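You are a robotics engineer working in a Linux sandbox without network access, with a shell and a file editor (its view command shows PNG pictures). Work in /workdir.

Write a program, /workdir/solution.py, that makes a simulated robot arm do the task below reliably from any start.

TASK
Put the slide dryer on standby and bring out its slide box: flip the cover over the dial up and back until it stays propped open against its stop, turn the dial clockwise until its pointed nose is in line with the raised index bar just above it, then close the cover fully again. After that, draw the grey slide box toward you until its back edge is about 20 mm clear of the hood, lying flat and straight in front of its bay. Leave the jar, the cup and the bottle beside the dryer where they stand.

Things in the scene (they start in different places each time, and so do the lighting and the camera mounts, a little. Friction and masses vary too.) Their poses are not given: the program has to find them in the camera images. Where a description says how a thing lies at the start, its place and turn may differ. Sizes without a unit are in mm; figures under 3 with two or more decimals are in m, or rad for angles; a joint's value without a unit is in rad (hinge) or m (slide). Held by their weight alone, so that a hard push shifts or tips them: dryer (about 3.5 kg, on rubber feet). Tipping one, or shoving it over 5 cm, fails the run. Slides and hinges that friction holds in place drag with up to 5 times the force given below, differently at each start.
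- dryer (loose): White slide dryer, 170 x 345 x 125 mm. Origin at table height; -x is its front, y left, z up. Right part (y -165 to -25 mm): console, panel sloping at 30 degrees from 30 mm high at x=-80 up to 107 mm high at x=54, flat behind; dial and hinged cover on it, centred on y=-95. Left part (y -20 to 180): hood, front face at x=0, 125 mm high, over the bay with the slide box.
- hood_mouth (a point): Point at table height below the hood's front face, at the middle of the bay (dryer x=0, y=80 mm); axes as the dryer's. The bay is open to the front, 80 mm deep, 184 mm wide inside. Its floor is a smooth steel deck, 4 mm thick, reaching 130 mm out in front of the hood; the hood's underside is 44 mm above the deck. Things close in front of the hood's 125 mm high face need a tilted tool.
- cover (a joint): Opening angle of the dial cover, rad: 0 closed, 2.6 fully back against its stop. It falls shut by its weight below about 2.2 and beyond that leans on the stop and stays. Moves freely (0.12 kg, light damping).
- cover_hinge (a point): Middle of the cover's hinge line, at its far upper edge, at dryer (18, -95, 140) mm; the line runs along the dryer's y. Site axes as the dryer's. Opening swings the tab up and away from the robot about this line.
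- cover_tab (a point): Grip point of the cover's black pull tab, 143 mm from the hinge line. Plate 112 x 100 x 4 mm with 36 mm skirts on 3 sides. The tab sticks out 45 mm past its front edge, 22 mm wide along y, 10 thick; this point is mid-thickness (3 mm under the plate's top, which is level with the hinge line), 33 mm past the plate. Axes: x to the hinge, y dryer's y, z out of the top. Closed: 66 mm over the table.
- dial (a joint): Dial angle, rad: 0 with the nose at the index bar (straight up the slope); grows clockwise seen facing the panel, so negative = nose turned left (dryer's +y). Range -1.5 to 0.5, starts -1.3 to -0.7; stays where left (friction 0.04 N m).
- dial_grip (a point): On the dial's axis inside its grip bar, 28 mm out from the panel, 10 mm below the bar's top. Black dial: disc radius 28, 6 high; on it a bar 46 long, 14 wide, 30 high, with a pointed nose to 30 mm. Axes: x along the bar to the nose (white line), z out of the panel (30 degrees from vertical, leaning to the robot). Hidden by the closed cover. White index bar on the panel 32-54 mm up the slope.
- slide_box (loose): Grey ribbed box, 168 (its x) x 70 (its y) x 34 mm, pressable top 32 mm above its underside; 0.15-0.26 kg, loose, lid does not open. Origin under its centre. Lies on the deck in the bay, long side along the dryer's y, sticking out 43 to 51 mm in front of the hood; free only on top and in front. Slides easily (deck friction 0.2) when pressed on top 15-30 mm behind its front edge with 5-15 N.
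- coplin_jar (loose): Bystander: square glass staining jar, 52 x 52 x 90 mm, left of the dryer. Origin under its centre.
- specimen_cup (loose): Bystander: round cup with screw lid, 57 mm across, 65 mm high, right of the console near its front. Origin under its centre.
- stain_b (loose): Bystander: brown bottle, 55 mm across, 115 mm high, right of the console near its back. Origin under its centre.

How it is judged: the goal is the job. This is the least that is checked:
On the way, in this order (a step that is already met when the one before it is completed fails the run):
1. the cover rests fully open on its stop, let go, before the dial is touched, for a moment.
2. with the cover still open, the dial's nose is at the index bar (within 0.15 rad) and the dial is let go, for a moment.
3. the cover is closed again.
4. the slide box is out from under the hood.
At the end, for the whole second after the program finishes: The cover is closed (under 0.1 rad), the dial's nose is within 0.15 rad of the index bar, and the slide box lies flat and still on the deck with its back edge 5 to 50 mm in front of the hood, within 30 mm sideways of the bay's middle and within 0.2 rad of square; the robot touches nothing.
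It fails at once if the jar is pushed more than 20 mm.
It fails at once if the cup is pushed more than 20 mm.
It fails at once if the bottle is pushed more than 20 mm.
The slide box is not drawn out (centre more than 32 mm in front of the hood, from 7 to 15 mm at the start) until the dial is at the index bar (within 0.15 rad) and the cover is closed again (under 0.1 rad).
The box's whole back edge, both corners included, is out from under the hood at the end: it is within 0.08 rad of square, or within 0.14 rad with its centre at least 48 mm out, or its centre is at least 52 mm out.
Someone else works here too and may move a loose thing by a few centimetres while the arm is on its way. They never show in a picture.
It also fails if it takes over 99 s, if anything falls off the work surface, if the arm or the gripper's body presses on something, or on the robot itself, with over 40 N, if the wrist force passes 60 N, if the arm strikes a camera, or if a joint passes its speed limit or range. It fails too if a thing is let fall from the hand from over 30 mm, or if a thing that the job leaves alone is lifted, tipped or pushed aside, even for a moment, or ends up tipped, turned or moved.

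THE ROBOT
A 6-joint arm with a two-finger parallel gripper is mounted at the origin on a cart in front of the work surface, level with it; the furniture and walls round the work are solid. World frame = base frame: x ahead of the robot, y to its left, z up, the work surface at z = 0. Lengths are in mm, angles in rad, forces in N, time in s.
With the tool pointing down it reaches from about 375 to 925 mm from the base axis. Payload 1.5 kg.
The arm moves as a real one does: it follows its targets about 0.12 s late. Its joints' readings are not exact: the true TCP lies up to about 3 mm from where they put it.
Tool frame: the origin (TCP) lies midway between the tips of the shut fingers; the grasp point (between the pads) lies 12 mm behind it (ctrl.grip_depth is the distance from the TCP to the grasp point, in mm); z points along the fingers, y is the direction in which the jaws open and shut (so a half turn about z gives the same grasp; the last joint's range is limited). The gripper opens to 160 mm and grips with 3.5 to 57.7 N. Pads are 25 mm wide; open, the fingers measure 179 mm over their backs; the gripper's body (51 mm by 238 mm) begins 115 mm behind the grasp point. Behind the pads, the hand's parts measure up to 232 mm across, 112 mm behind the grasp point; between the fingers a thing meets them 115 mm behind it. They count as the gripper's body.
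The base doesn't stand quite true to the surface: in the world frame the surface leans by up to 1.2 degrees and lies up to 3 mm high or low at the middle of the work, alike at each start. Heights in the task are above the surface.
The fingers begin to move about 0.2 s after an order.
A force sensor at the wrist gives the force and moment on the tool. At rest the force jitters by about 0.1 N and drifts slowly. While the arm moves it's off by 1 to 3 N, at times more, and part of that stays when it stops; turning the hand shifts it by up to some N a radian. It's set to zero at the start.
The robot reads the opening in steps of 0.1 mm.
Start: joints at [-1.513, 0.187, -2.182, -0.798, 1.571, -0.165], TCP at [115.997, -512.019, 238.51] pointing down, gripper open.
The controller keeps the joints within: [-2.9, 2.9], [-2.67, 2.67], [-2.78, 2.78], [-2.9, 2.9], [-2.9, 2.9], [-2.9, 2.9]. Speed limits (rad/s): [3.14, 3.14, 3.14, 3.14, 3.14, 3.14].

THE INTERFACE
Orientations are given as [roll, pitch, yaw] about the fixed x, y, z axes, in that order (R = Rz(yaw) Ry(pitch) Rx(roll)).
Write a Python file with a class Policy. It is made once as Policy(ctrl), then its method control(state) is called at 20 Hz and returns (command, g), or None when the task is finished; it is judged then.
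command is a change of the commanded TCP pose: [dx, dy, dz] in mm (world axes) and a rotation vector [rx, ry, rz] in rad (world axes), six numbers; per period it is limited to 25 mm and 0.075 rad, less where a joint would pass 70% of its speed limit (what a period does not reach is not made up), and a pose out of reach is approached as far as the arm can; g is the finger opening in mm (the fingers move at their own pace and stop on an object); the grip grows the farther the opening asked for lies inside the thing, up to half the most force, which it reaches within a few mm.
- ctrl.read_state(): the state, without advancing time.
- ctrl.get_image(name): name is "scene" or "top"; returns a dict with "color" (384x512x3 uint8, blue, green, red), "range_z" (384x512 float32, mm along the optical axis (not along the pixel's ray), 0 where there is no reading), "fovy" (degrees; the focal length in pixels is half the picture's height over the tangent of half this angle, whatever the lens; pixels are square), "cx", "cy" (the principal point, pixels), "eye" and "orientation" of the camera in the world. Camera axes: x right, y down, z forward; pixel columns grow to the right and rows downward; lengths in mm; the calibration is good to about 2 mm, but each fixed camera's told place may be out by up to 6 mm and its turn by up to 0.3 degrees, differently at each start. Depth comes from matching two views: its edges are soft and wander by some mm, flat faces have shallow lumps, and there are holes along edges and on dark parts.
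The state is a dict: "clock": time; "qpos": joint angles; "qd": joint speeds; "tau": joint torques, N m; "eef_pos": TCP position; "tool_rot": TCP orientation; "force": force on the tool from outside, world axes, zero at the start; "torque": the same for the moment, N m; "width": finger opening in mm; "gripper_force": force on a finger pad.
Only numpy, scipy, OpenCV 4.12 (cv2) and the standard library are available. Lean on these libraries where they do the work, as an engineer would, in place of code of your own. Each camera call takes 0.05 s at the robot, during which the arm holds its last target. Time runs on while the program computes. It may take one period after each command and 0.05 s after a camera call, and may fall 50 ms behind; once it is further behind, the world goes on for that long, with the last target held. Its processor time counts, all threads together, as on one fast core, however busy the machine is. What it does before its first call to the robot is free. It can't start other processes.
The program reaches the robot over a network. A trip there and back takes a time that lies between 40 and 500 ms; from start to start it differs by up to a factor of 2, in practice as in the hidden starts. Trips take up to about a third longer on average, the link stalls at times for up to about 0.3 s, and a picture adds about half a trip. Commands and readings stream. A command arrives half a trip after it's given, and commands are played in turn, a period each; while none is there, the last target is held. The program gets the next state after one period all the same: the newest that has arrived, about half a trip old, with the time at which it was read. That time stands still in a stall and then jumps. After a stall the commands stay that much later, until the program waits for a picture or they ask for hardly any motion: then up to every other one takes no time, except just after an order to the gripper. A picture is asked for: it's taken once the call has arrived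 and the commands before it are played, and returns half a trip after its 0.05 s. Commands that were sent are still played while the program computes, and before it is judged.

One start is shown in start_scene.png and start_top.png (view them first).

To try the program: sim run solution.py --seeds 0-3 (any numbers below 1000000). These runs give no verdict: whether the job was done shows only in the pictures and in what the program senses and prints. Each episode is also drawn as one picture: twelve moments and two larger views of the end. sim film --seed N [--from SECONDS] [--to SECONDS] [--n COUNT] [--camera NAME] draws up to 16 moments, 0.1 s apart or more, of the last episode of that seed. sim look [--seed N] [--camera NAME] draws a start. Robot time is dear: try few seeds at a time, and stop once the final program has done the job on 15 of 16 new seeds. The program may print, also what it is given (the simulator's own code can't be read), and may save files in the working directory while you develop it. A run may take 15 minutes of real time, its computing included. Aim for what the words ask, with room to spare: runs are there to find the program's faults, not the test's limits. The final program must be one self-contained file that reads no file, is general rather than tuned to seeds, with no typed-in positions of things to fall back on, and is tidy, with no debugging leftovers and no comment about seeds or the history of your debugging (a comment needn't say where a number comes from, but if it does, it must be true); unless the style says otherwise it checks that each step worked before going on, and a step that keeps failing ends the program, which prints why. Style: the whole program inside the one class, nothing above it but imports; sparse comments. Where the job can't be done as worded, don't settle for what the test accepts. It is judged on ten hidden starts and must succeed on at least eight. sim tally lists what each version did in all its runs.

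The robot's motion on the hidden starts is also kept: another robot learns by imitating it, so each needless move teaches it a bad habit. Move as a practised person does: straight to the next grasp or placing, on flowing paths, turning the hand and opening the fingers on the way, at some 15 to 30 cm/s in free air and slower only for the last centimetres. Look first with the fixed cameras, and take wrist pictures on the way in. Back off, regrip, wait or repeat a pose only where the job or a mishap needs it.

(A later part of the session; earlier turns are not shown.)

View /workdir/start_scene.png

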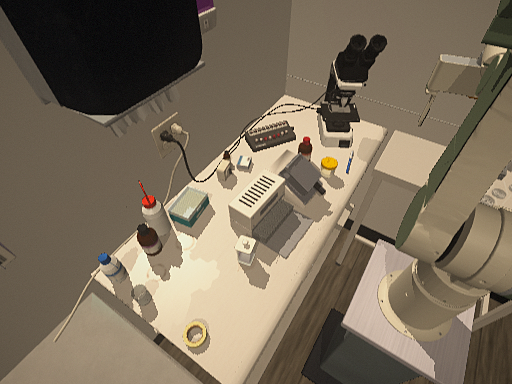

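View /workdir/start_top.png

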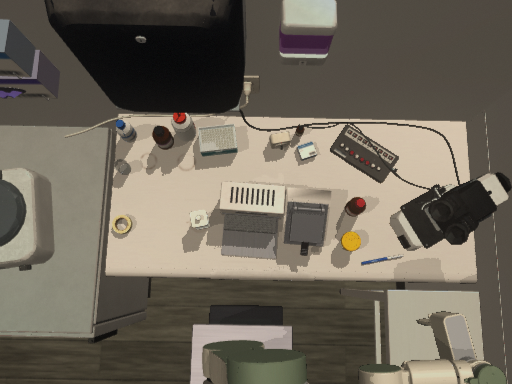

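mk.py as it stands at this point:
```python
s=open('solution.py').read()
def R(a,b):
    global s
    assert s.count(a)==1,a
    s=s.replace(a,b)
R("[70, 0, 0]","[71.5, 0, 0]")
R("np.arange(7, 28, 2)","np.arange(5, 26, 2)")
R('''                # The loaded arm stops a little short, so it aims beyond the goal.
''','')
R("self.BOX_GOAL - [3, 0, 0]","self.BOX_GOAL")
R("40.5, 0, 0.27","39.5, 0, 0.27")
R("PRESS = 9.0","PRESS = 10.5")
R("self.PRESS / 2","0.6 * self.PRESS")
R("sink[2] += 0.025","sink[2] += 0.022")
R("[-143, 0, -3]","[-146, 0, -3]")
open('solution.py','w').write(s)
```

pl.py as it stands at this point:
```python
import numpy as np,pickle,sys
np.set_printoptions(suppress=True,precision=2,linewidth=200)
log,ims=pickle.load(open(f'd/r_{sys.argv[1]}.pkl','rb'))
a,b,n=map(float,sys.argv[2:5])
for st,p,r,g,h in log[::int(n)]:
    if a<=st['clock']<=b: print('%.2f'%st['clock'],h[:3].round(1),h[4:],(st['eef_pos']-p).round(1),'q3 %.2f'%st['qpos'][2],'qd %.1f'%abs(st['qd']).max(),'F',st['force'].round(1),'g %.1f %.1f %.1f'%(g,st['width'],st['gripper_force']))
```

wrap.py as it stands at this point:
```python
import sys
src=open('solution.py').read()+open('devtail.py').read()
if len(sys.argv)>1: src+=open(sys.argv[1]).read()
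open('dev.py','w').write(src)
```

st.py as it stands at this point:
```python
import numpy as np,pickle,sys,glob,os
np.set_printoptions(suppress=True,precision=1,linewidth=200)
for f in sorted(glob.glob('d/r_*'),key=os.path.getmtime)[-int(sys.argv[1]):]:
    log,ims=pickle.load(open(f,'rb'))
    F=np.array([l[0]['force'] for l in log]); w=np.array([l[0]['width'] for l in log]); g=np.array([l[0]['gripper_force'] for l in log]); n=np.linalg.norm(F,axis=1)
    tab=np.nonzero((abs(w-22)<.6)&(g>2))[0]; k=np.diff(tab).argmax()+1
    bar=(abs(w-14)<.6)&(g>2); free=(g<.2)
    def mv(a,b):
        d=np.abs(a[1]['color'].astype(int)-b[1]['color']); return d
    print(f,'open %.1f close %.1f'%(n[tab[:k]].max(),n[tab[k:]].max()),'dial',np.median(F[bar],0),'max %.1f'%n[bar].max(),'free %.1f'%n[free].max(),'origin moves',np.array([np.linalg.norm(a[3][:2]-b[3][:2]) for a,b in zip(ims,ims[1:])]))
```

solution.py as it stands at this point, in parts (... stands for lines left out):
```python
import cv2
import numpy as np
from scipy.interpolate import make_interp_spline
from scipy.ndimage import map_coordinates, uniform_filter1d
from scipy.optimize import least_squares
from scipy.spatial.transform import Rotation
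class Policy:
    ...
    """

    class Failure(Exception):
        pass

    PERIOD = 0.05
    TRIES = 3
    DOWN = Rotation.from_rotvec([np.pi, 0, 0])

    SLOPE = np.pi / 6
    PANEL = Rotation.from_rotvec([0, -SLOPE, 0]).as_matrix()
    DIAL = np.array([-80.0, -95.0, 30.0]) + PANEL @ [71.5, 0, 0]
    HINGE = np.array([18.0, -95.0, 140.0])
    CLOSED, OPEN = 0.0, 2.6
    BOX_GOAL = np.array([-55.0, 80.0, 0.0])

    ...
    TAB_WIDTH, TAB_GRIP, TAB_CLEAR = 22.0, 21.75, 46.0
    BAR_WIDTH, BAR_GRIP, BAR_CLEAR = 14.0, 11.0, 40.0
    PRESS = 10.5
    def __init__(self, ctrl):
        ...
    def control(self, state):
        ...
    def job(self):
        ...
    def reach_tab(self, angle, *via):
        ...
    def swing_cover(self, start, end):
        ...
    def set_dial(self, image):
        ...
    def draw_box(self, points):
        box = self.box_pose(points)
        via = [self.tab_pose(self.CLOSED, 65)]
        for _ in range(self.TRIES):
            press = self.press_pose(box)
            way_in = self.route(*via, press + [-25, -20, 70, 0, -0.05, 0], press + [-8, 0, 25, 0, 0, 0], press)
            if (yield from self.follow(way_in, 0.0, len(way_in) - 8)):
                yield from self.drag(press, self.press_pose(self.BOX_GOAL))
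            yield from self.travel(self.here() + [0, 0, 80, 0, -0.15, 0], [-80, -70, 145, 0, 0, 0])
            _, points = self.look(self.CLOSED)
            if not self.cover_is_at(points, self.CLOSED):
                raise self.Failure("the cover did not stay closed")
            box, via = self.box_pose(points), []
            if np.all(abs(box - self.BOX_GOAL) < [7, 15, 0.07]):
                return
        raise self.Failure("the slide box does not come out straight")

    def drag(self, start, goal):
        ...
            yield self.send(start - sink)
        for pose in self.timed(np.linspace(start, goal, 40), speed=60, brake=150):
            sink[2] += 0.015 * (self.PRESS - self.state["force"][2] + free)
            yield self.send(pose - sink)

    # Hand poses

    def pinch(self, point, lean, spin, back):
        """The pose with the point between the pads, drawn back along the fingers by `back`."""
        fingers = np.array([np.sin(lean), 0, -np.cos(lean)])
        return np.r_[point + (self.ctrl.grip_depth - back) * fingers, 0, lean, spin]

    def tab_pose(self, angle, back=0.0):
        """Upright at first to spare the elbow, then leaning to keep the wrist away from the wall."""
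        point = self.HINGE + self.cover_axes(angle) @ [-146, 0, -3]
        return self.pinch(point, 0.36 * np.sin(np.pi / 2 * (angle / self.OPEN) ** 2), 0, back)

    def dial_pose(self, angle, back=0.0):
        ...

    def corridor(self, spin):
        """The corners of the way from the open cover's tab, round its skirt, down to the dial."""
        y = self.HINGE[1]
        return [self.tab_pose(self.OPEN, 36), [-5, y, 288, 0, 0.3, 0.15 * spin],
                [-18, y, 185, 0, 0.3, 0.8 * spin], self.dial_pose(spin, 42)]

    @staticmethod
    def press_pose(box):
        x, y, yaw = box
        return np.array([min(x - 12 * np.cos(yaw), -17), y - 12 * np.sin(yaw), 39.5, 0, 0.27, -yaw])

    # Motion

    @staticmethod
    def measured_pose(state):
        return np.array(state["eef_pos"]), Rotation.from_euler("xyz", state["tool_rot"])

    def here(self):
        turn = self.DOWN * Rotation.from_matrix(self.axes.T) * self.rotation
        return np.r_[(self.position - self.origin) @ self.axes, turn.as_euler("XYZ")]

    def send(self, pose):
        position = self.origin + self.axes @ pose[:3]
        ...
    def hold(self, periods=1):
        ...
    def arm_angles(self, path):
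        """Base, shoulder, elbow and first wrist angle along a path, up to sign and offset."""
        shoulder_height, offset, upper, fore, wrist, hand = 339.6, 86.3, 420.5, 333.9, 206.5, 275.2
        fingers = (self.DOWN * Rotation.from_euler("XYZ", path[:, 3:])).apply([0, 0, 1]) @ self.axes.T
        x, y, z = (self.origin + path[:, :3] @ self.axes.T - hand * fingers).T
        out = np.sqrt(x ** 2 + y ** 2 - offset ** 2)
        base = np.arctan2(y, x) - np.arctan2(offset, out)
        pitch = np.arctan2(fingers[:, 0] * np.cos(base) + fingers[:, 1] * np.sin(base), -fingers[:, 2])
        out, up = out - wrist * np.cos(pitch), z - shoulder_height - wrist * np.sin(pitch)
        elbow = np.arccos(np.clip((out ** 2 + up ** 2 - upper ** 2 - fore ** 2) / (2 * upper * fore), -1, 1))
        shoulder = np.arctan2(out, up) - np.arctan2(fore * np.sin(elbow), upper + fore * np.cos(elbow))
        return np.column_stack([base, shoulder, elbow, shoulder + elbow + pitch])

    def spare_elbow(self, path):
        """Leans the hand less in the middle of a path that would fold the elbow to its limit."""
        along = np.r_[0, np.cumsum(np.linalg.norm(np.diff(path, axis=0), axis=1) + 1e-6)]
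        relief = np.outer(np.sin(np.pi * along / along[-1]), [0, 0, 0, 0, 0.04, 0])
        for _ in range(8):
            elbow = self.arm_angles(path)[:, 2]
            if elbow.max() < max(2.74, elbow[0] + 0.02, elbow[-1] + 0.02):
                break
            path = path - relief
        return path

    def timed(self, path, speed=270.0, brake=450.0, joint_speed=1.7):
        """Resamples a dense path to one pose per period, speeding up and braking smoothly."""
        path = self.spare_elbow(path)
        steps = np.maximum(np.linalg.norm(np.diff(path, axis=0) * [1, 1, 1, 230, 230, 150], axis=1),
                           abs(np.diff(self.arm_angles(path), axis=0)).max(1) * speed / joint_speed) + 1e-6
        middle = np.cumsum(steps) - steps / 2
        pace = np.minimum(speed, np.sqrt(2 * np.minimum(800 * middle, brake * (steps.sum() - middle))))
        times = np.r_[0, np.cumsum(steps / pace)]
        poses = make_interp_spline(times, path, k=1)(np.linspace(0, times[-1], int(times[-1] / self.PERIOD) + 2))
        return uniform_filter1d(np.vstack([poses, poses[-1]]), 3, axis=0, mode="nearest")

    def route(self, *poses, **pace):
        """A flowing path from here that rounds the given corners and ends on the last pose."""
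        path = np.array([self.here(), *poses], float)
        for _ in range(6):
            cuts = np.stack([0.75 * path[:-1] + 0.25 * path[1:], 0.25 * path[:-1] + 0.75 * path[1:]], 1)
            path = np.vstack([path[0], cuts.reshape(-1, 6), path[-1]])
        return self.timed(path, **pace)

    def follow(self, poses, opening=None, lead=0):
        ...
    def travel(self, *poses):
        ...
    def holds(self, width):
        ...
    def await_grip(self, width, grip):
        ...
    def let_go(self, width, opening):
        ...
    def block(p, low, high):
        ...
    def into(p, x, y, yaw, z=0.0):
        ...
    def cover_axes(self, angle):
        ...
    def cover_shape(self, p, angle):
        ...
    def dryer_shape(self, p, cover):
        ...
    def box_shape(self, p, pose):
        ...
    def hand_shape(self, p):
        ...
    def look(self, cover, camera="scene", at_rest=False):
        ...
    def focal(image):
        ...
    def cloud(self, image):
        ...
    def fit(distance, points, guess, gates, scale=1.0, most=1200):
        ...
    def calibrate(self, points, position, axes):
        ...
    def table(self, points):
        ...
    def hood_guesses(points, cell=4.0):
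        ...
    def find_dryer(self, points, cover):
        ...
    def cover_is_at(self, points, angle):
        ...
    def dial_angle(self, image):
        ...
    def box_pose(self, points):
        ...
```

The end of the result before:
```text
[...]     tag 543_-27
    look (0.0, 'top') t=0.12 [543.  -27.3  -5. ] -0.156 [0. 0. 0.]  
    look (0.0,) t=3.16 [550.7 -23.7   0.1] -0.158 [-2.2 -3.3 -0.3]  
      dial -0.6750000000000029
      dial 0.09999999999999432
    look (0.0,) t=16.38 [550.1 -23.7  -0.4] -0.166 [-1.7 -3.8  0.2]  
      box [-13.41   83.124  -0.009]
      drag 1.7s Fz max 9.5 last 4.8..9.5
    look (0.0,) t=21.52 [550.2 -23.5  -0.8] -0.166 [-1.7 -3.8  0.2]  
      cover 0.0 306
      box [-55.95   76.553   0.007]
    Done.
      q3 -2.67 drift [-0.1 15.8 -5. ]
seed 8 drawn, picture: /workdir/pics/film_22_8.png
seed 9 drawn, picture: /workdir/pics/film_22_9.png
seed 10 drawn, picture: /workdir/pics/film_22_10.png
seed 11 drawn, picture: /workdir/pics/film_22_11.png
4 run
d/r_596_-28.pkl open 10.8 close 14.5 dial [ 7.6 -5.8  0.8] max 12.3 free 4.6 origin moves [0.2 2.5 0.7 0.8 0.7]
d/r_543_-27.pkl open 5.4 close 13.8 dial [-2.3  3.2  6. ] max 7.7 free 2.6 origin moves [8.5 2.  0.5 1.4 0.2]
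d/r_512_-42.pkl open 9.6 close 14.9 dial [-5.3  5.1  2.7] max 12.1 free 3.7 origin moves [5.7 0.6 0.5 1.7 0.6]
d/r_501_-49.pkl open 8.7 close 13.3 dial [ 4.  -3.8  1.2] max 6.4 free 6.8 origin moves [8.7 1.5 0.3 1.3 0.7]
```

```bash
cd /workdir; cat > mk.py <<'E'
s=open('solution.py').read()
def R(a,b):
    global s
    assert s.count(a)==1,a
    s=s.replace(a,b)
a=s.index("    def spare_elbow"); b=s.index("    def timed")
s=s[:a]+s[b:]
R("        path = self.spare_elbow(path)\n","")
R('''    def pinch(''','''    def spare_elbow(self, pose):
        """The pose with no more lean than keeps the wrist far enough from the shoulder."""
        x, y, _ = self.origin + self.axes @ pose[:3]
        room = np.sqrt(x ** 2 + y ** 2 - self.OFFSET ** 2) - 178
        most = np.arcsin(min(room / np.hypot(self.HAND, self.WRIST), 1)) - np.arctan2(self.WRIST, self.HAND)
        return np.r_[pose[:4], min(pose[4], most), pose[5]]

    def pinch(''')
R('''        """Upright at first to spare the elbow, then leaning to keep the wrist away from the wall."""
''','''        """The hand leans as the cover opens, which keeps the wrist away from the wall."""
''')
R("        return self.pinch(point, 0.36 * np.sin(np.pi / 2 * (angle / self.OPEN) ** 2), 0, back)",
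"""        lean = 0.36 * np.sin(np.pi / 2 * (angle / self.OPEN) ** 2)
        return self.spare_elbow(self.pinch(point, lean, 0, back))""")
R('''    @staticmethod
    def press_pose(box):
        x, y, yaw = box
        return np.array([min(x - 12 * np.cos(yaw), -17), y - 12 * np.sin(yaw), 39.5, 0, 0.27, -yaw])
''','''    def press_pose(self, box):
        """The shut fingers just above the box's top, which a leaning tip meets with its corner."""
        x, y, yaw = box
        pose = self.spare_elbow([min(x - 12 * np.cos(yaw), -17), y - 12 * np.sin(yaw), 37.3, 0, 0.27, -yaw])
        pose[2] += 8 * abs(pose[4])
        return pose
''')
R("np.array([self.here(), *poses], float)","np.array([self.here(), *map(self.spare_elbow, poses[:-1]), poses[-1]])")
R("        shoulder_height, offset, upper, fore, wrist, hand = 339.6, 86.3, 420.5, 333.9, 206.5, 275.2\n","")
R("    DOWN = Rotation.from_rotvec([np.pi, 0, 0])\n","    DOWN = Rotation.from_rotvec([np.pi, 0, 0])\n    SHOULDER, OFFSET, UPPER_ARM, FOREARM, WRIST, HAND = 339.6, 86.3, 420.5, 333.9, 206.5, 275.2\n")
a=s.index("        x, y, z = (self.origin + path"); b=s.index("        return np.column_stack([base")
s=s[:a]+'''        x, y, z = (self.origin + path[:, :3] @ self.axes.T - self.HAND * fingers).T
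        out = np.sqrt(x ** 2 + y ** 2 - self.OFFSET ** 2)
        base = np.arctan2(y, x) - np.arctan2(self.OFFSET, out)
        pitch = np.arctan2(fingers[:, 0] * np.cos(base) + fingers[:, 1] * np.sin(base), -fingers[:, 2])
        out, up = out - self.WRIST * np.cos(pitch), z - self.SHOULDER - self.WRIST * np.sin(pitch)
        a, b = self.UPPER_ARM, self.FOREARM
        elbow = np.arccos(np.clip((out ** 2 + up ** 2 - a ** 2 - b ** 2) / (2 * a * b), -1, 1))
        shoulder = np.arctan2(out, up) - np.arctan2(b * np.sin(elbow), a + b * np.cos(elbow))
'''+s[b:]
R("self.here() + [0, 0, 80, 0, -0.15, 0], [-80, -70, 145, 0, 0, 0]","self.here() + [0, 0, 80, 0, 0, 0], self.spare_elbow([-80, -70, 145, 0, 0, 0])")
R("[-25, -20, 70, 0, -0.05, 0]","[-25, -20, 70, 0, 0, 0]")
open('solution.py','w').write(s)
E
python mk.py; cat > b3.py <<'E'
import numpy as np
from scipy.spatial.transform import Rotation as Ro
from solution import Policy
s=Policy.__new__(Policy)
class C: grip_depth=11.5
s.ctrl=C
def put(p): s.send(np.array(p,float))
s.opening=0;s.position=np.zeros(3);s.rotation=Ro.identity()
for x in (460,475,490,510,530,620):
  for y,yaw in((-50,.2),(-50,-.2),(90,.2),(90,0),(90,-.2)):
    s.origin=np.array([x,y,0.]); s.axes=Ro.from_rotvec([0,0,yaw]).as_matrix(); R=[]
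    def ev(p): A=s.arm_angles(p); R.append('%.2f/%.1fs/%.1f/%+.2f'%(A[:,2].max(),len(p)*.05,abs(np.diff(A,axis=0)).max()*20,p[:,4].min())); put(p[-1])
    s.position=np.array([116,-512,238.]); s.rotation=Ro.from_euler('xyz',[np.pi,0,-1.348])
    hover = s.tab_pose(0, 66); sweep = (s.here() + hover) / 2
    sweep[:2] += 0.15 * (sweep[:2] + (s.origin @ s.axes)[:2]); sweep[2] += 30
    ev(s.route(sweep,hover+[0,0,25,0,0,0],hover)); ev(s.route(s.tab_pose(0)))
    ev(s.timed(np.array([s.tab_pose(a) for a in np.linspace(0,2.6,80)]),210,350))
    ev(s.route(*s.corridor(-1.2),s.dial_pose(-1.2))); put(s.tab_pose(0))
    press=s.press_pose([-11,80,0]); ev(s.route(s.tab_pose(0,65), press + [-25, -20, 70, 0, 0, 0], press + [-8, 0, 25, 0, 0, 0], press))
    ev(s.route(s.press_pose([-55,80,0]))); ev(s.route(s.here() + [0, 0, 80, 0, 0, 0], s.spare_elbow([-80, -70, 145, 0, 0, 0])))
    print(x,y,yaw,*R,sep='  ')
E
python b3.py; python pl.py 501_-49 8.2 10.5 2
```

```text
460  -50  0.2  2.65/2.6s/0.5/-0.00  2.68/0.8s/0.9/+0.00  2.71/2.4s/1.4/-0.01  2.74/2.2s/1.7/+0.29  2.72/1.7s/1.3/+0.00  2.72/0.8s/0.8/-0.06  2.72/1.4s/1.4/-0.06
460  -50  -0.2  2.67/2.5s/0.6/-0.13  2.72/0.8s/1.1/-0.13  2.72/2.5s/1.6/-0.20  2.85/2.7s/1.7/+0.14  2.74/1.7s/1.5/-0.13  2.71/0.8s/0.9/+0.07  2.72/1.4s/1.5/-0.05
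460  90  0.2  2.69/2.9s/0.7/-0.07  2.72/0.8s/1.1/-0.07  2.72/2.5s/1.6/-0.14  2.81/2.5s/1.7/+0.21  2.74/1.7s/1.4/-0.07  2.71/0.8s/0.9/+0.06  2.72/1.4s/1.4/-0.00
460  90  0  2.67/2.9s/0.7/-0.15  2.72/0.8s/1.1/-0.15  2.72/2.5s/1.6/-0.21  2.86/2.8s/1.7/+0.12  2.74/1.7s/1.4/-0.15  2.69/0.8s/0.5/+0.13  2.73/1.4s/1.5/-0.05
460  90  -0.2  2.66/2.9s/0.7/-0.20  2.72/0.8s/1.1/-0.20  2.72/2.5s/1.6/-0.27  2.90/3.0s/1.7/+0.05  2.74/1.8s/1.5/-0.20  2.65/0.7s/0.3/+0.22  2.72/1.5s/1.4/-0.09
475  -50  0.2  2.61/2.6s/0.5/-0.00  2.63/0.8s/0.9/+0.00  2.68/2.4s/1.0/+0.00  2.71/2.1s/1.7/+0.30  2.73/1.7s/1.3/+0.00  2.72/0.8s/0.8/-0.00  2.72/1.4s/1.5/-0.00
475  -50  -0.2  2.68/2.5s/0.6/-0.08  2.72/0.8s/1.1/-0.08  2.72/2.5s/1.6/-0.15  2.81/2.5s/1.7/+0.20  2.74/1.7s/1.3/-0.08  2.70/0.8s/0.5/+0.13  2.73/1.4s/1.4/-0.00
475  90  0.2  2.70/3.0s/0.7/-0.02  2.72/0.8s/1.0/-0.02  2.72/2.4s/1.6/-0.09  2.77/2.4s/1.7/+0.25  2.75/1.7s/1.4/-0.02  2.70/0.8s/0.6/+0.11  2.73/1.4s/1.4/-0.00
475  90  0  2.68/3.0s/0.7/-0.09  2.72/0.8s/1.1/-0.09  2.72/2.5s/1.6/-0.16  2.82/2.6s/1.7/+0.19  2.75/1.7s/1.3/-0.09  2.67/0.7s/0.3/+0.19  2.73/1.4s/1.4/+0.00
475  90  -0.2  2.67/3.0s/0.7/-0.15  2.72/0.8s/1.1/-0.15  2.72/2.5s/1.6/-0.22  2.85/2.8s/1.7/+0.11  2.72/1.8s/1.3/-0.15  2.62/0.7s/0.5/+0.27  2.72/1.5s/1.3/-0.04
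490  -50  0.2  2.57/2.6s/0.5/-0.00  2.59/0.8s/0.8/+0.00  2.64/2.4s/0.9/+0.00  2.68/2.1s/1.7/+0.30  2.73/1.7s/1.4/+0.00  2.71/0.8s/0.9/+0.06  2.72/1.4s/1.5/+0.00
490  -50  -0.2  2.69/2.6s/0.6/-0.03  2.72/0.8s/1.1/-0.03  2.72/2.4s/1.6/-0.10  2.77/2.4s/1.7/+0.25  2.75/1.7s/1.1/-0.03  2.68/0.7s/0.3/+0.19  2.72/1.4s/1.5/-0.00
490  90  0.2  2.67/3.0s/0.6/-0.00  2.69/0.8s/1.0/+0.00  2.72/2.4s/1.6/-0.03  2.74/2.2s/1.7/+0.30  2.74/1.7s/1.1/+0.00  2.69/0.7s/0.3/+0.17  2.72/1.4s/1.6/+0.00
490  90  0  2.69/3.0s/0.7/-0.04  2.72/0.8s/1.1/-0.04  2.72/2.5s/1.6/-0.11  2.78/2.4s/1.7/+0.24  2.73/1.7s/1.1/-0.04  2.65/0.7s/0.5/+0.26  2.72/1.5s/1.4/-0.00
490  90  -0.2  2.68/3.0s/0.7/-0.10  2.72/0.8s/1.1/-0.10  2.72/2.5s/1.6/-0.17  2.81/2.6s/1.7/+0.17  2.72/1.7s/1.1/-0.10  2.58/0.7s/0.5/+0.27  2.69/1.5s/1.2/+0.00
510  -50  0.2  2.52/2.7s/0.5/-0.00  2.53/0.8s/0.7/+0.00  2.58/2.4s/0.9/+0.00  2.65/2.1s/1.7/+0.30  2.72/1.7s/1.4/+0.00  2.70/0.8s/0.4/+0.14  2.72/1.4s/1.7/-0.00
510  -50  -0.2  2.66/2.6s/0.6/+0.00  2.69/0.8s/1.0/+0.00  2.72/2.4s/1.6/-0.03  2.73/2.2s/1.7/+0.30  2.71/1.7s/1.0/+0.00  2.64/0.7s/0.7/+0.27  2.71/1.5s/1.6/+0.00
510  90  0.2  2.62/3.0s/0.6/-0.00  2.63/0.8s/0.9/+0.00  2.68/2.4s/1.0/+0.00  2.70/2.1s/1.7/+0.30  2.69/1.7s/1.2/+0.00  2.66/0.7s/0.6/+0.26  2.72/1.5s/1.7/-0.00
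510  90  0  2.68/3.0s/0.7/-0.00  2.69/0.8s/1.0/+0.00  2.72/2.4s/1.6/-0.04  2.73/2.2s/1.7/+0.30  2.69/1.7s/1.1/+0.00  2.60/0.7s/0.6/+0.27  2.67/1.5s/1.4/-0.00
510  90  -0.2  2.70/3.0s/0.7/-0.03  2.72/0.8s/1.1/-0.03  2.72/2.4s/1.7/-0.10  2.76/2.4s/1.7/+0.25  2.72/1.7s/1.1/-0.03  2.53/0.7s/0.4/+0.27  2.63/1.5s/1.1/+0.00
530  -50  0.2  2.46/2.7s/0.5/-0.00  2.48/0.8s/0.7/+0.00  2.53/2.4s/0.8/+0.00  2.59/2.1s/1.7/+0.30  2.67/1.7s/1.4/+0.00  2.68/0.7s/0.3/+0.22  2.72/1.5s/1.7/+0.00
530  -50  -0.2  2.61/2.7s/0.6/+0.00  2.63/0.8s/0.9/+0.00  2.69/2.4s/1.0/+0.00  2.70/2.1s/1.7/+0.30  2.64/1.7s/1.0/+0.00  2.59/0.7s/0.6/+0.27  2.64/1.5s/1.5/+0.00
530  90  0.2  2.57/3.1s/0.6/-0.00  2.57/0.8s/0.8/+0.00  2.62/2.4s/0.9/+0.00  2.67/2.2s/1.7/+0.30  2.63/1.7s/1.1/+0.00  2.62/0.7s/0.6/+0.27  2.67/1.5s/1.7/+0.00
530  90  0  2.63/3.0s/0.6/-0.00  2.63/0.8s/0.9/+0.00  2.69/2.4s/1.0/+0.00  2.70/2.1s/1.7/+0.30  2.63/1.7s/0.9/+0.00  2.55/0.7s/0.5/+0.27  2.61/1.5s/1.3/-0.00
530  90  -0.2  2.68/3.1s/0.7/+0.00  2.68/0.8s/1.0/+0.00  2.72/2.4s/1.6/-0.03  2.72/2.2s/1.7/+0.30  2.68/1.7s/1.0/+0.00  2.48/0.7s/0.4/+0.27  2.57/1.5s/1.0/+0.00
620  -50  0.2  2.24/2.9s/0.5/-0.00  2.22/0.8s/0.5/+0.00  2.27/2.4s/0.6/+0.00  2.33/2.1s/1.6/+0.30  2.39/1.7s/1.0/+0.00  2.44/0.7s/0.5/+0.27  2.47/1.5s/1.5/+0.00
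620  -50  -0.2  2.37/2.9s/0.5/+0.00  2.36/0.8s/0.6/+0.00  2.43/2.4s/0.7/+0.00  2.46/2.1s/1.7/+0.30  2.37/1.7s/0.8/+0.00  2.33/0.7s/0.4/+0.27  2.37/1.5s/1.1/+0.00
620  90  0.2  2.39/3.2s/0.5/-0.00  2.29/0.8s/0.6/+0.00  2.35/2.4s/0.7/+0.00  2.40/2.1s/1.7/+0.30  2.36/1.7s/0.9/+0.00  2.37/0.7s/0.5/+0.27  2.41/1.5s/1.3/+0.00
620  90  0  2.44/3.2s/0.6/-0.00  2.36/0.8s/0.6/+0.00  2.42/2.4s/0.7/+0.00  2.45/2.1s/1.7/+0.30  2.36/1.7s/0.7/+0.00  2.31/0.7s/0.4/+0.27  2.35/1.5s/1.1/-0.00
620  90  -0.2  2.49/3.2s/0.6/+0.00  2.41/0.8s/0.6/+0.00  2.47/2.4s/0.7/+0.00  2.49/2.1s/1.7/+0.30  2.41/1.7s/0.7/+0.00  2.24/0.7s/0.4/+0.27  2.31/1.5s/0.9/+0.00
8.27 [-31.6 -95.  153.5] [ 0.4  -0.94] [14.3 -1.8 38.8] q3 -2.57 qd 1.6 F [ 0.5 -0.  -0.6] g 40.0 40.0 0.0
8.37 [-35.9 -95.  142.2] [ 0.44 -0.97] [13.6 -1.9 31.9] q3 -2.62 qd 1.7 F [-0.7  0.3 -1.1] g 40.0 40.0 0.0
8.47 [-39.3 -95.  130.7] [ 0.47 -1.  ] [12.4 -2.4 29.1] q3 -2.66 qd 1.7 F [-0.8  0.4 -0.6] g 40.0 40.0 0.0
8.57 [-40.9 -95.  118.5] [ 0.5  -1.03] [ 9.9 -3.2 29.4] q3 -2.69 qd 1.7 F [-1.1  0.5 -0.3] g 40.0 40.0 0.0
8.67 [-39.  -95.  104.6] [ 0.52 -1.05] [ 4.4 -4.2 31.4] q3 -2.71 qd 1.6 F [-0.9  0.5 -0.3] g 40.0 40.0 0.0
8.78 [-33.6 -95.   92.6] [ 0.52 -1.05] [-3.8 -5.1 29.3] q3 -2.72 qd 1.3 F [-1.2  0.6  0. ] g 40.0 40.0 0.0
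8.87 [-29.1 -95.   84.8] [ 0.52 -1.05] [-9.  -5.  23.1] q3 -2.72 qd 0.9 F [-1.5  0.2 -1.1] g 40.0 40.0 0.0
8.97 [-26.8 -95.   80.9] [ 0.52 -1.05] [-8.2 -4.7 12.5] q3 -2.69 qd 0.4 F [-1.6  0.5 -2.1] g 11.0 40.0 0.0
9.07 [-26.3 -95.   80. ] [ 0.52 -1.05] [-3.1 -4.1  5.5] q3 -2.66 qd 0.2 F [-0.8  0.4 -1.1] g 11.0 40.0 0.0
9.17 [-26.3 -95.   80. ] [ 0.52 -1.05] [-0.1 -2.9  1.9] q3 -2.65 qd 0.1 F [-0.5  0.8 -0.5] g 11.0 40.0 0.0
9.27 [-26.3 -95.   80. ] [ 0.52 -1.05] [ 0.3 -1.8  0.7] q3 -2.65 qd 0.0 F [-1.1  0.4 -0.5] g 11.0 31.8 0.0
9.36 [-26.3 -95.   80. ] [ 0.52 -1.05] [ 0.3 -1.7  0.6] q3 -2.65 qd 0.1 F [-2.7  1.4  0.9] g 11.0 16.2 1.8
9.47 [-26.3 -95.   80. ] [ 0.52 -1.04] [ 0.1 -1.8  0.5] q3 -2.65 qd 0.0 F [ 0.6 -0.8 -0.5] g 11.0 14.0 28.2
9.56 [-26.3 -95.   80. ] [ 0.52 -0.99] [ 0.1 -1.7  0.5] q3 -2.65 qd 0.0 F [ 2.  -1.8  0. ] g 11.0 14.0 28.2
9.67 [-26.3 -95.   80. ] [ 0.52 -0.88] [ 0.  -1.7  0.5] q3 -2.65 qd 0.2 F [ 3.7 -2.9  0.5] g 11.0 14.0 28.2
9.77 [-26.3 -95.   80. ] [ 0.52 -0.75] [ 0.  -1.7  0.5] q3 -2.65 qd 0.6 F [ 4.1 -3.   0.8] g 11.0 14.0 28.2
9.87 [-26.3 -95.   80. ] [ 0.52 -0.62] [ 0.  -1.7  0.5] q3 -2.65 qd 1.0 F [ 4.7 -3.8  1.3] g 11.0 14.0 28.2
9.97 [-26.3 -95.   80. ] [ 0.52 -0.49] [ 0.  -1.7  0.5] q3 -2.65 qd 1.2 F [ 4.4 -3.   0.2] g 11.0 14.0 28.2
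10.06 [-26.3 -95.   80. ] [ 0.52 -0.36] [-0.  -1.8  0.5] q3 -2.65 qd 1.3 F [ 4.1 -3.2  1.2] g 11.0 14.0 28.4
10.17 [-26.3 -95.   80. ] [ 0.52 -0.24] [-0.  -1.8  0.5] q3 -2.65 qd 1.3 F [ 4.1 -3.4  1.3] g 11.0 14.0 28.4
10.27 [-26.3 -95.   80. ] [ 0.52 -0.14] [-0.  -1.8  0.5] q3 -2.65 qd 1.3 F [ 4.4 -3.8  1.1] g 11.0 14.0 28.5
10.37 [-26.3 -95.   80. ] [ 0.52 -0.06] [-0.  -1.8  0.5] q3 -2.65 qd 1.2 F [ 4.5 -3.9  1.5] g 11.0 14.0 28.5
10.47 [-26.3 -95.   80. ] [ 0.52 -0.02] [-0.  -1.8  0.5] q3 -2.65 qd 1.0 F [ 4.1 -3.8  1.6] g 11.0 14.0 28.5
```

```bash
cd /workdir; cat > mk.py <<'E'
s=open('solution.py').read()
def R(a,b):
    global s
    assert s.count(a)==1,a
    s=s.replace(a,b)
R('''smoothly."""
        steps''','''smoothly.

        A command cut short by a joint's range or speed is not made up, so the path stays within both.
        """
        path = path + np.outer(np.maximum(self.arm_angles(path)[:, 2] - 2.76, 0), [400, 0, 0, 0, 0, 0])
        steps''')
open('solution.py','w').write(s)
E
python mk.py; python b3.py | sed -n '6,15p'
cat > x2.py <<'E'
_D=Policy
class Policy(_D):
    n=0; nd=0; ng=0
    def look(s,*a,**k):
        r=super().look(*a,**k); s.n+=1
        if s.n==1: s.origin=s.origin+[25,-30,0]
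        if s.n==2: s.origin=s.origin+[-30,0,0]
        return r
    def dial_pose(s,a,back=0.):
        if a==0 and back==0 and s.nd==0: s.nd=1; a=-0.5
        return super().dial_pose(a,back)
    def drag(s,a,b):
        s.ng+=1
        yield from super().drag(a,(a+b)/2 if s.ng==1 else b)
E
python wrap.py x2.py; sim run dev.py --seeds 12-12; python wrap.py; sim run dev.py --seeds 9-9
```

```text
475  -50  0.2  2.61/2.6s/0.5/-0.00  2.63/0.8s/0.9/+0.00  2.68/2.4s/1.0/+0.00  2.71/2.1s/1.7/+0.30  2.73/1.7s/1.3/+0.00  2.72/0.8s/0.8/-0.00  2.72/1.4s/1.5/-0.00
475  -50  -0.2  2.68/2.5s/0.6/-0.08  2.72/0.8s/1.1/-0.08  2.72/2.5s/1.6/-0.15  2.76/2.5s/1.7/+0.20  2.74/1.7s/1.3/-0.08  2.70/0.8s/0.5/+0.13  2.73/1.4s/1.4/-0.00
475  90  0.2  2.70/3.0s/0.7/-0.02  2.72/0.8s/1.0/-0.02  2.72/2.4s/1.6/-0.09  2.76/2.4s/1.7/+0.25  2.75/1.7s/1.4/-0.02  2.70/0.8s/0.6/+0.11  2.73/1.4s/1.4/-0.00
475  90  0  2.68/3.0s/0.7/-0.09  2.72/0.8s/1.1/-0.09  2.72/2.5s/1.6/-0.16  2.76/2.6s/1.7/+0.19  2.75/1.7s/1.3/-0.09  2.67/0.7s/0.3/+0.19  2.73/1.4s/1.4/+0.00
475  90  -0.2  2.67/3.0s/0.7/-0.15  2.72/0.8s/1.1/-0.15  2.72/2.5s/1.6/-0.22  2.76/2.8s/1.7/+0.11  2.72/1.8s/1.3/-0.15  2.62/0.7s/0.5/+0.27  2.72/1.5s/1.3/-0.04
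490  -50  0.2  2.57/2.6s/0.5/-0.00  2.59/0.8s/0.8/+0.00  2.64/2.4s/0.9/+0.00  2.68/2.1s/1.7/+0.30  2.73/1.7s/1.4/+0.00  2.71/0.8s/0.9/+0.06  2.72/1.4s/1.5/+0.00
490  -50  -0.2  2.69/2.6s/0.6/-0.03  2.72/0.8s/1.1/-0.03  2.72/2.4s/1.6/-0.10  2.76/2.4s/1.7/+0.25  2.75/1.7s/1.1/-0.03  2.68/0.7s/0.3/+0.19  2.72/1.4s/1.5/-0.00
490  90  0.2  2.67/3.0s/0.6/-0.00  2.69/0.8s/1.0/+0.00  2.72/2.4s/1.6/-0.03  2.74/2.2s/1.7/+0.30  2.74/1.7s/1.1/+0.00  2.69/0.7s/0.3/+0.17  2.72/1.4s/1.6/+0.00
490  90  0  2.69/3.0s/0.7/-0.04  2.72/0.8s/1.1/-0.04  2.72/2.5s/1.6/-0.11  2.76/2.4s/1.7/+0.24  2.73/1.7s/1.1/-0.04  2.65/0.7s/0.5/+0.26  2.72/1.5s/1.4/-0.00
490  90  -0.2  2.68/3.0s/0.7/-0.10  2.72/0.8s/1.1/-0.10  2.72/2.5s/1.6/-0.17  2.76/2.6s/1.7/+0.17  2.72/1.7s/1.1/-0.10  2.58/0.7s/0.5/+0.27  2.69/1.5s/1.2/+0.00
seed 12: ran (37.38 s, 0.27 s of it while the program computed)
  peaks (forces smoothed over 0.04 s; joint_speed as a share of its limit): {'wrist_N': 16.01, 'joint_speed': 0.53}
  printed:
    tag 547_26
    look (0.0, 'top') t=0.12 [547.7  26.6  -5.1] -0.114 [0. 0. 0.]  
    look (0.0,) t=3.42 [546.6  24.2   0.3] -0.115 [ 1.3 -4.9 -1.5]  
    look (0.0,) t=7.44 [547.   23.3   0.4] -0.111 [ 0.6 -4.2 -1.2]  
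    look (2.6,) t=11.50 [547.3  23.7  -0.9] -0.112 [ 1.  -4.8  0.2]  
      cover 2.6 425
      dial -0.8250000000000024
    look (2.6,) t=17.34 [546.1  23.9  -1.1] -0.118 [ 1.  -4.8  0.2]  
      cover 2.6 444
      dial -0.5000000000000036
    look (2.6,) t=23.59 [547.2  24.1  -0.9] -0.108 [ 1.  -4.8  0.2]  
      cover 2.6 419
      dial 0.04999999999999449
    look (0.0,) t=26.53 [546.3  23.5   0.1] -0.114 [ 1.8 -4.  -1.1]  
      cover 2.6 0
      box [-11.496  78.817  -0.014]
      drag 1.5s Fz max 9.4 last 3.5..9.4
    look (0.0,) t=31.31 [546.8  23.    0.2] -0.109 [ 1.8 -4.  -1.1]  
      cover 0.0 279
      box [-33.288  79.128  -0.01 ]
      drag 1.5s Fz max 11.0 last 4.7..11.0
    look (0.0,) t=35.97 [546.8  23.3  -0.1] -0.105 [ 1.8 -4.  -1.1]  
      cover 0.0 285
      box [-52.962  78.042   0.013]
    Done.
      q3 -2.68 drift [ 0.4 16.8 -3.3]
seed 12 drawn, picture: /workdir/pics/film_23_12.png
1 run
seed 9: ran (23.29 s, 0.37 s of it while the program computed)
  peaks (forces smoothed over 0.04 s; joint_speed as a share of its limit): {'wrist_N': 14.24, 'joint_speed': 0.54}
  printed:
    tag 501_-49
    look (0.0, 'top') t=0.12 [501.6 -49.2  -5. ] 0.081 [0. 0. 0.]  
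    look (0.0,) t=3.05 [492.9 -49.1   1.4] 0.087 [-1.6  2.1  0.3]  
    look (2.6,) t=6.97 [492.9 -47.5  -0.3] 0.082 [-2.6  0.7  1.7]  
      cover 2.6 374
      dial -1.0750000000000015
    look (2.6,) t=13.22 [493.4 -47.3   0.2] 0.084 [-2.6  0.7  1.7]  
      cover 2.6 376
      dial 0.0749999999999944
    look (0.0,) t=16.13 [492.6 -47.9   1.7] 0.090 [-1.1  0.8 -0.3]  
      cover 2.6 0
      box [-8.12  81.752  0.017]
      drag 2.3s Fz max 10.2 last 6.2..7.6
    look (0.0,) t=21.87 [492.5 -48.2   1.9] 0.091 [-1.1  0.8 -0.3]  
      cover 0.0 294
      box [-53.859  80.847   0.014]
    Done.
      q3 -2.72 drift [-3.6 15.6 -4.1]
seed 9 drawn, picture: /workdir/pics/film_24_9.png
1 run
```

```bash
cd /workdir; cat > by.py <<'E'
import numpy as np,pickle,sys,glob,os,cv2
from solution import Policy
np.set_printoptions(suppress=True,precision=0,linewidth=220)
s=Policy.__new__(Policy)
for f in sorted(glob.glob('d/r_*'),key=os.path.getmtime)[-int(sys.argv[1]):]:
    log,ims=pickle.load(open(f,'rb')); ims=[i for i in ims if len(i)>3]
    out=[]
    for lo,hi in(([-130,-300,58],[10,-180,72]),([0,-300,98],[150,-180,122]),([-120,195,68],[100,330,96])):
        c=[]
        for k in ims:
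            p=(s.cloud(k[1])-k[5]-k[3])@k[4]; p=p[s.block(p,lo,hi)<0]
            c.append(np.median(p[:,:2],0) if len(p)>15 else [np.nan]*2)
        c=np.array(c); out.append('%s %s'%(c[0],np.linalg.norm(c[1:]-c[0],axis=1)))
    print(f,*out,sep=' | ')
E
python by.py 14; sim run dev.py --seeds 100-107 | grep -v "look (2.6\|cover 2.6\|drawn\|printed\|tag" | grep -v "t=1[0-9]\|t=2[0-9]"; python st.py 8; python by.py 8
```

```text
d/r_563_25.pkl | [ -63. -243.] [nan  8.  5.] | [  48. -250.] [ 7.  8. nan] | [  4. 228.] [10. 12. 12.]
d/r_537_-28.pkl | [ -42. -255.] [27.  4.  6.] | [  79. -241.] [nan  8. nan] | [ -2. 248.] [5. 4. 4.]
d/r_544_34.pkl | [ -63. -248.] [nan  4.  5. nan  6.] | [  57. -249.] [13. 13. 13. 12. nan] | [ 12. 230.] [10. 10. 10. 10.  9.]
d/r_522_68.pkl | [ -40. -251.] [nan  6.  7. nan 23.] | [  51. -246.] [ 6.  6. 10.  7. nan] | [  5. 244.] [ 9. 10. 10.  8.  9.]
d/r_558_30.pkl | [ -56. -246.] [17.  9.  6. nan  8.] | [  82. -245.] [nan  8.  5.  5. nan] | [-15. 239.] [10. 10. 10.  9.  9.]
d/r_588_36.pkl | [ -63. -236.] [17.  2.  3. 20.  2.] | [  53. -248.] [nan  3.  2.  3. nan] | [-29. 243.] [12. 12. 11. 12. 12.]
d/r_522_67.pkl | [ -41. -250.] [nan  5.  5. nan 14.] | [  51. -245.] [ 7.  5.  6.  6. nan] | [  6. 245.] [7. 8. 8. 8. 8.]
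d/r_561_7.pkl | [ -74. -241.] [20.  8.  8. 24. 10.] | [  44. -253.] [nan  4.  5.  5. nan] | [  8. 231.] [8. 8. 8. 8. 8.]
d/r_548_89.pkl | [ -69. -253.] [ 9.  5.  5. 28.  5.] | [  79. -242.] [ 5.  9.  7.  5. nan] | [ 15. 237.] [7. 8. 9. 8. 8.]
d/r_596_-28.pkl | [ -55. -244.] [18.  6.  7. 24.  4.] | [  47. -240.] [nan  3.  3.  2. nan] | [ -4. 250.] [7. 8. 9. 9. 8.]
d/r_543_-27.pkl | [ -54. -255.] [24.  6.  7. nan  6.] | [  64. -248.] [nan  9.  6.  6. nan] | [ 26. 240.] [ 9. 11. 10. 10. 11.]
d/r_512_-42.pkl | [ -69. -253.] [nan  1.  5. nan  6.] | [  50. -242.] [ 2.  8. 24.  2. nan] | [-27. 244.] [3. 3. 2. 2. 2.]
d/r_547_26.pkl | [ -77. -255.] [ 7. nan  6.  4.  7. 22.  5.  6.] | [  60. -240.] [nan  7.  9.  7.  8.  5. nan nan] | [ 20. 246.] [5. 5. 4. 4. 4. 5. 4. 4.]
d/r_501_-49.pkl | [ -76. -242.] [nan  5.  6. nan 13.] | [  57. -244.] [ 6. nan nan 10. 11.] | [-32. 239.] [6. 5. 5. 6. 6.]
seed 100: ran (22.99 s, 0.19 s of it while the program computed)
  peaks (forces smoothed over 0.04 s; joint_speed as a share of its limit): {'wrist_N': 12.12, 'joint_speed': 0.54}
    look (0.0, 'top') t=0.14 [588.4  14.3  -2.9] -0.162 [0. 0. 0.]  
    look (0.0,) t=3.43 [589.7  24.3  -0.3] -0.154 [ 2.5 -3.7  4.9]  
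      dial -0.7750000000000026
      dial 0.12499999999999423
      box [-6.352 81.375  0.01 ]
      drag 1.8s Fz max 9.7 last 3.1..9.7
      cover 0.0 294
      box [-53.794  77.239   0.029]
    Done.
      q3 -2.56 drift [-1.8  6.8 -2.3]
seed 101: ran (24.18 s, 0.11 s of it while the program computed)
  peaks (forces smoothed over 0.04 s; joint_speed as a share of its limit): {'wrist_N': 13.04, 'joint_speed': 0.54}
    look (0.0, 'top') t=0.16 [537.4  71.5  -1.4] 0.022 [0. 0. 0.]  
    look (0.0,) t=3.53 [534.   72.9   2.2] 0.024 [ 5.5  3.1 -0. ]  
      dial -1.0000000000000018
      dial 0.04999999999999449
      box [-11.819  81.679  -0.006]
      drag 1.8s Fz max 10.1 last 5.5..10.1
      cover 0.0 235
      box [-54.507  79.587   0.015]
    Done.
      q3 -2.68 drift [-3.5  7.5 -3.1]
seed 102: ran (23.17 s, 0.41 s of it while the program computed)
  peaks (forces smoothed over 0.04 s; joint_speed as a share of its limit): {'wrist_N': 11.37, 'joint_speed': 0.54}
    look (0.0, 'top') t=0.11 [563.2  35.5  -3.7] -0.075 [0. 0. 0.]  
    look (0.0,) t=3.35 [554.1  32.9   0.7] -0.071 [ 1.5 -3.2 -3.5]  
      dial -0.7000000000000028
      dial 0.024999999999994582
      box [-8.47  80.364  0.011]
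      drag 1.9s Fz max 9.5 last 3.7..9.5
      cover 0.0 287
      box [-55.576  77.419  -0.003]
    Done.
      q3 -2.64 drift [-1.9 11.4 -3.2]
seed 103: ran (23.58 s, 0.41 s of it while the program computed)
  peaks (forces smoothed over 0.04 s; joint_speed as a share of its limit): {'wrist_N': 12.89, 'joint_speed': 0.53}
    look (0.0, 'top') t=0.12 [533.2 -86.7  -1.8] 0.111 [0. 0. 0.]  
    look (0.0,) t=3.22 [533.1 -96.2  -1.3] 0.117 [-0.  -8.2 -1.8]  
      dial -1.225000000000001
      dial 0.04999999999999449
      box [-6.497 77.138  0.023]
      drag 1.8s Fz max 12.1 last 5.1..12.1
      cover 0.0 272
      box [-52.492  80.002  -0.017]
    Done.
      q3 -2.7 drift [-2.1 26.7 -4.6]
seed 104: ran (22.98 s, 0.47 s of it while the program computed)
  peaks (forces smoothed over 0.04 s; joint_speed as a share of its limit): {'wrist_N': 13.54, 'joint_speed': 0.54}
    look (0.0, 'top') t=0.13 [554.5 -11.   -3.5] -0.148 [0. 0. 0.]  
    look (0.0,) t=3.23 [560.6 -11.6   0.1] -0.129 [ 2.2 -1.9 -2. ]  
      dial -0.950000000000002
      dial 0.0749999999999944
      box [-10.389  80.064  -0.019]
      drag 1.6s Fz max 10.0 last 3.4..10.0
      cover 0.0 284
      box [-54.415  79.194   0.002]
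    Done.
      q3 -2.63 drift [-2.1  8.5 -3.1]
seed 105: ran (23.32 s, 0.27 s of it while the program computed)
  peaks (forces smoothed over 0.04 s; joint_speed as a share of its limit): {'wrist_N': 12.54, 'joint_speed': 0.54}
    look (0.0, 'top') t=0.12 [558.8  52.5  -5.1] -0.014 [0. 0. 0.]  
    look (0.0,) t=3.41 [550.9  44.    1.4] 0.000 [ 2.2 -3.4  5.9]  
      dial -0.8000000000000025
      dial 0.04999999999999449
      box [-11.139  78.646   0.011]
      drag 1.7s Fz max 10.0 last 4.2..9.7
      cover 0.0 284
      box [-54.413  78.589  -0.019]
    Done.
      q3 -2.65 drift [-3.  10.6 -3.5]
seed 106: ran (23.62 s, 0.34 s of it while the program computed)
  peaks (forces smoothed over 0.04 s; joint_speed as a share of its limit): {'wrist_N': 13.06, 'joint_speed': 0.53}
    look (0.0, 'top') t=0.13 [ 497.6 -160.2   -8. ] -0.015 [0. 0. 0.]  
    look (0.0,) t=2.87 [ 499.3 -152.7   -1.2] -0.018 [ 2.9 -2.   4.4]  
      dial -1.2750000000000008
      dial 0.0749999999999944
      box [-6.897 79.496  0.008]
      drag 2.1s Fz max 10.5 last 7.2..10.1
      cover 0.0 267
      box [-51.45   78.679  -0.001]
    Done.
      q3 -2.71 drift [-0.6 19.5 -4. ]
seed 107: ran (23.37 s, 0.27 s of it while the program computed)
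  peaks (forces smoothed over 0.04 s; joint_speed as a share of its limit): {'wrist_N': 14.76, 'joint_speed': 0.54}
    look (0.0, 'top') t=0.15 [520.8  55.6  -1.3] 0.080 [0. 0. 0.]  
    look (0.0,) t=3.49 [518.6  60.7   1.3] 0.072 [ 6.5 -3.4 -2.1]  
      dial -1.1750000000000012
      dial 0.04999999999999449
      box [-10.361  77.403   0.037]
      drag 1.8s Fz max 11.0 last 3.9..11.0
      cover 0.0 240
      box [-54.232  79.702   0.009]
    Done.
      q3 -2.7 drift [-4.1  6.9 -3.1]
8 run
d/r_563_35.pkl open 7.9 close 11.8 dial [ 3.  -1.4  4.8] max 7.6 free 4.5 origin moves [9.5 1.8 0.2 1.3 0.5]
d/r_537_71.pkl open 7.3 close 14.4 dial [ 1.5  0.5 -1.8] max 4.8 free 4.0 origin moves [3.6 0.4 0.4 1.3 0.6]
d/r_533_-86.pkl open 10.6 close 14.0 dial [-5.1 -0.6  3. ] max 8.3 free 4.6 origin moves [9.5 0.5 0.3 0.3 0.5]
d/r_588_14.pkl open 7.5 close 14.0 dial [-3.1  2.1  4.8] max 7.4 free 5.4 origin moves [10.   0.7  0.3  1.3  1.5]
d/r_554_-10.pkl open 6.5 close 14.7 dial [-7.9  4.2  4.3] max 11.2 free 3.2 origin moves [6.1 0.5 0.1 2.4 0.2]
d/r_497_-160.pkl open 10.0 close 13.5 dial [-3.9 -1.6  2.5] max 6.6 free 5.7 origin moves [7.6 0.1 0.3 1.9 1. ]
d/r_520_55.pkl open 6.9 close 14.3 dial [ 5.2  1.6 -5.8] max 10.5 free 3.7 origin moves [5.6 0.5 0.2 1.3 0.5]
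d/r_558_52.pkl open 7.1 close 13.5 dial [-8.9  3.1  3.6] max 10.9 free 4.0 origin moves [11.6  1.1  0.4  1.5  0.4]
d/r_563_35.pkl | [ -48. -249.] [18.  6.  5. nan  4.] | [  79. -258.] [ 8. 10. 11.  9. nan] | [ 25. 234.] [7. 7. 7. 9. 8.]
d/r_537_71.pkl | [ -60. -261.] [nan  7.  6. nan  8.] | [  60. -250.] [ 7.  9.  7.  7. nan] | [ 25. 231.] [10.  8. 10. 10.  9.]
d/r_533_-86.pkl | [ -57. -239.] [nan  4.  4. nan 14.] | [  55. -255.] [ 6. nan nan  5.  4.] | [ 10. 234.] [12. 12. 12. 12. 12.]
d/r_588_14.pkl | [ -53. -251.] [21. 10. 10. nan 10.] | [  80. -250.] [nan  9.  7.  8. nan] | [ 10. 236.] [ 8. 10.  8. 12.  9.]
d/r_554_-10.pkl | [ -44. -244.] [nan  7.  9. nan 11.] | [  63. -251.] [nan 10.  9. 12. nan] | [ -0. 243.] [8. 8. 8. 8. 7.]
d/r_497_-160.pkl | [ -42. -254.] [nan  4.  5. nan 15.] | [  66. -245.] [ 4. nan nan  5.  6.] | [-10. 232.] [ 9.  9.  9. 10.  8.]
d/r_520_55.pkl | [ -77. -256.] [20.  4.  3. nan  4.] | [  50. -251.] [ 5.  8.  7.  6. nan] | [-24. 243.] [7. 8. 7. 8. 8.]
d/r_558_52.pkl | [ -69. -255.] [14.  8. 10. nan  8.] | [  59. -245.] [ 5.  8.  7.  5. nan] | [  3. 236.] [5. 5. 6. 5. 5.]
```

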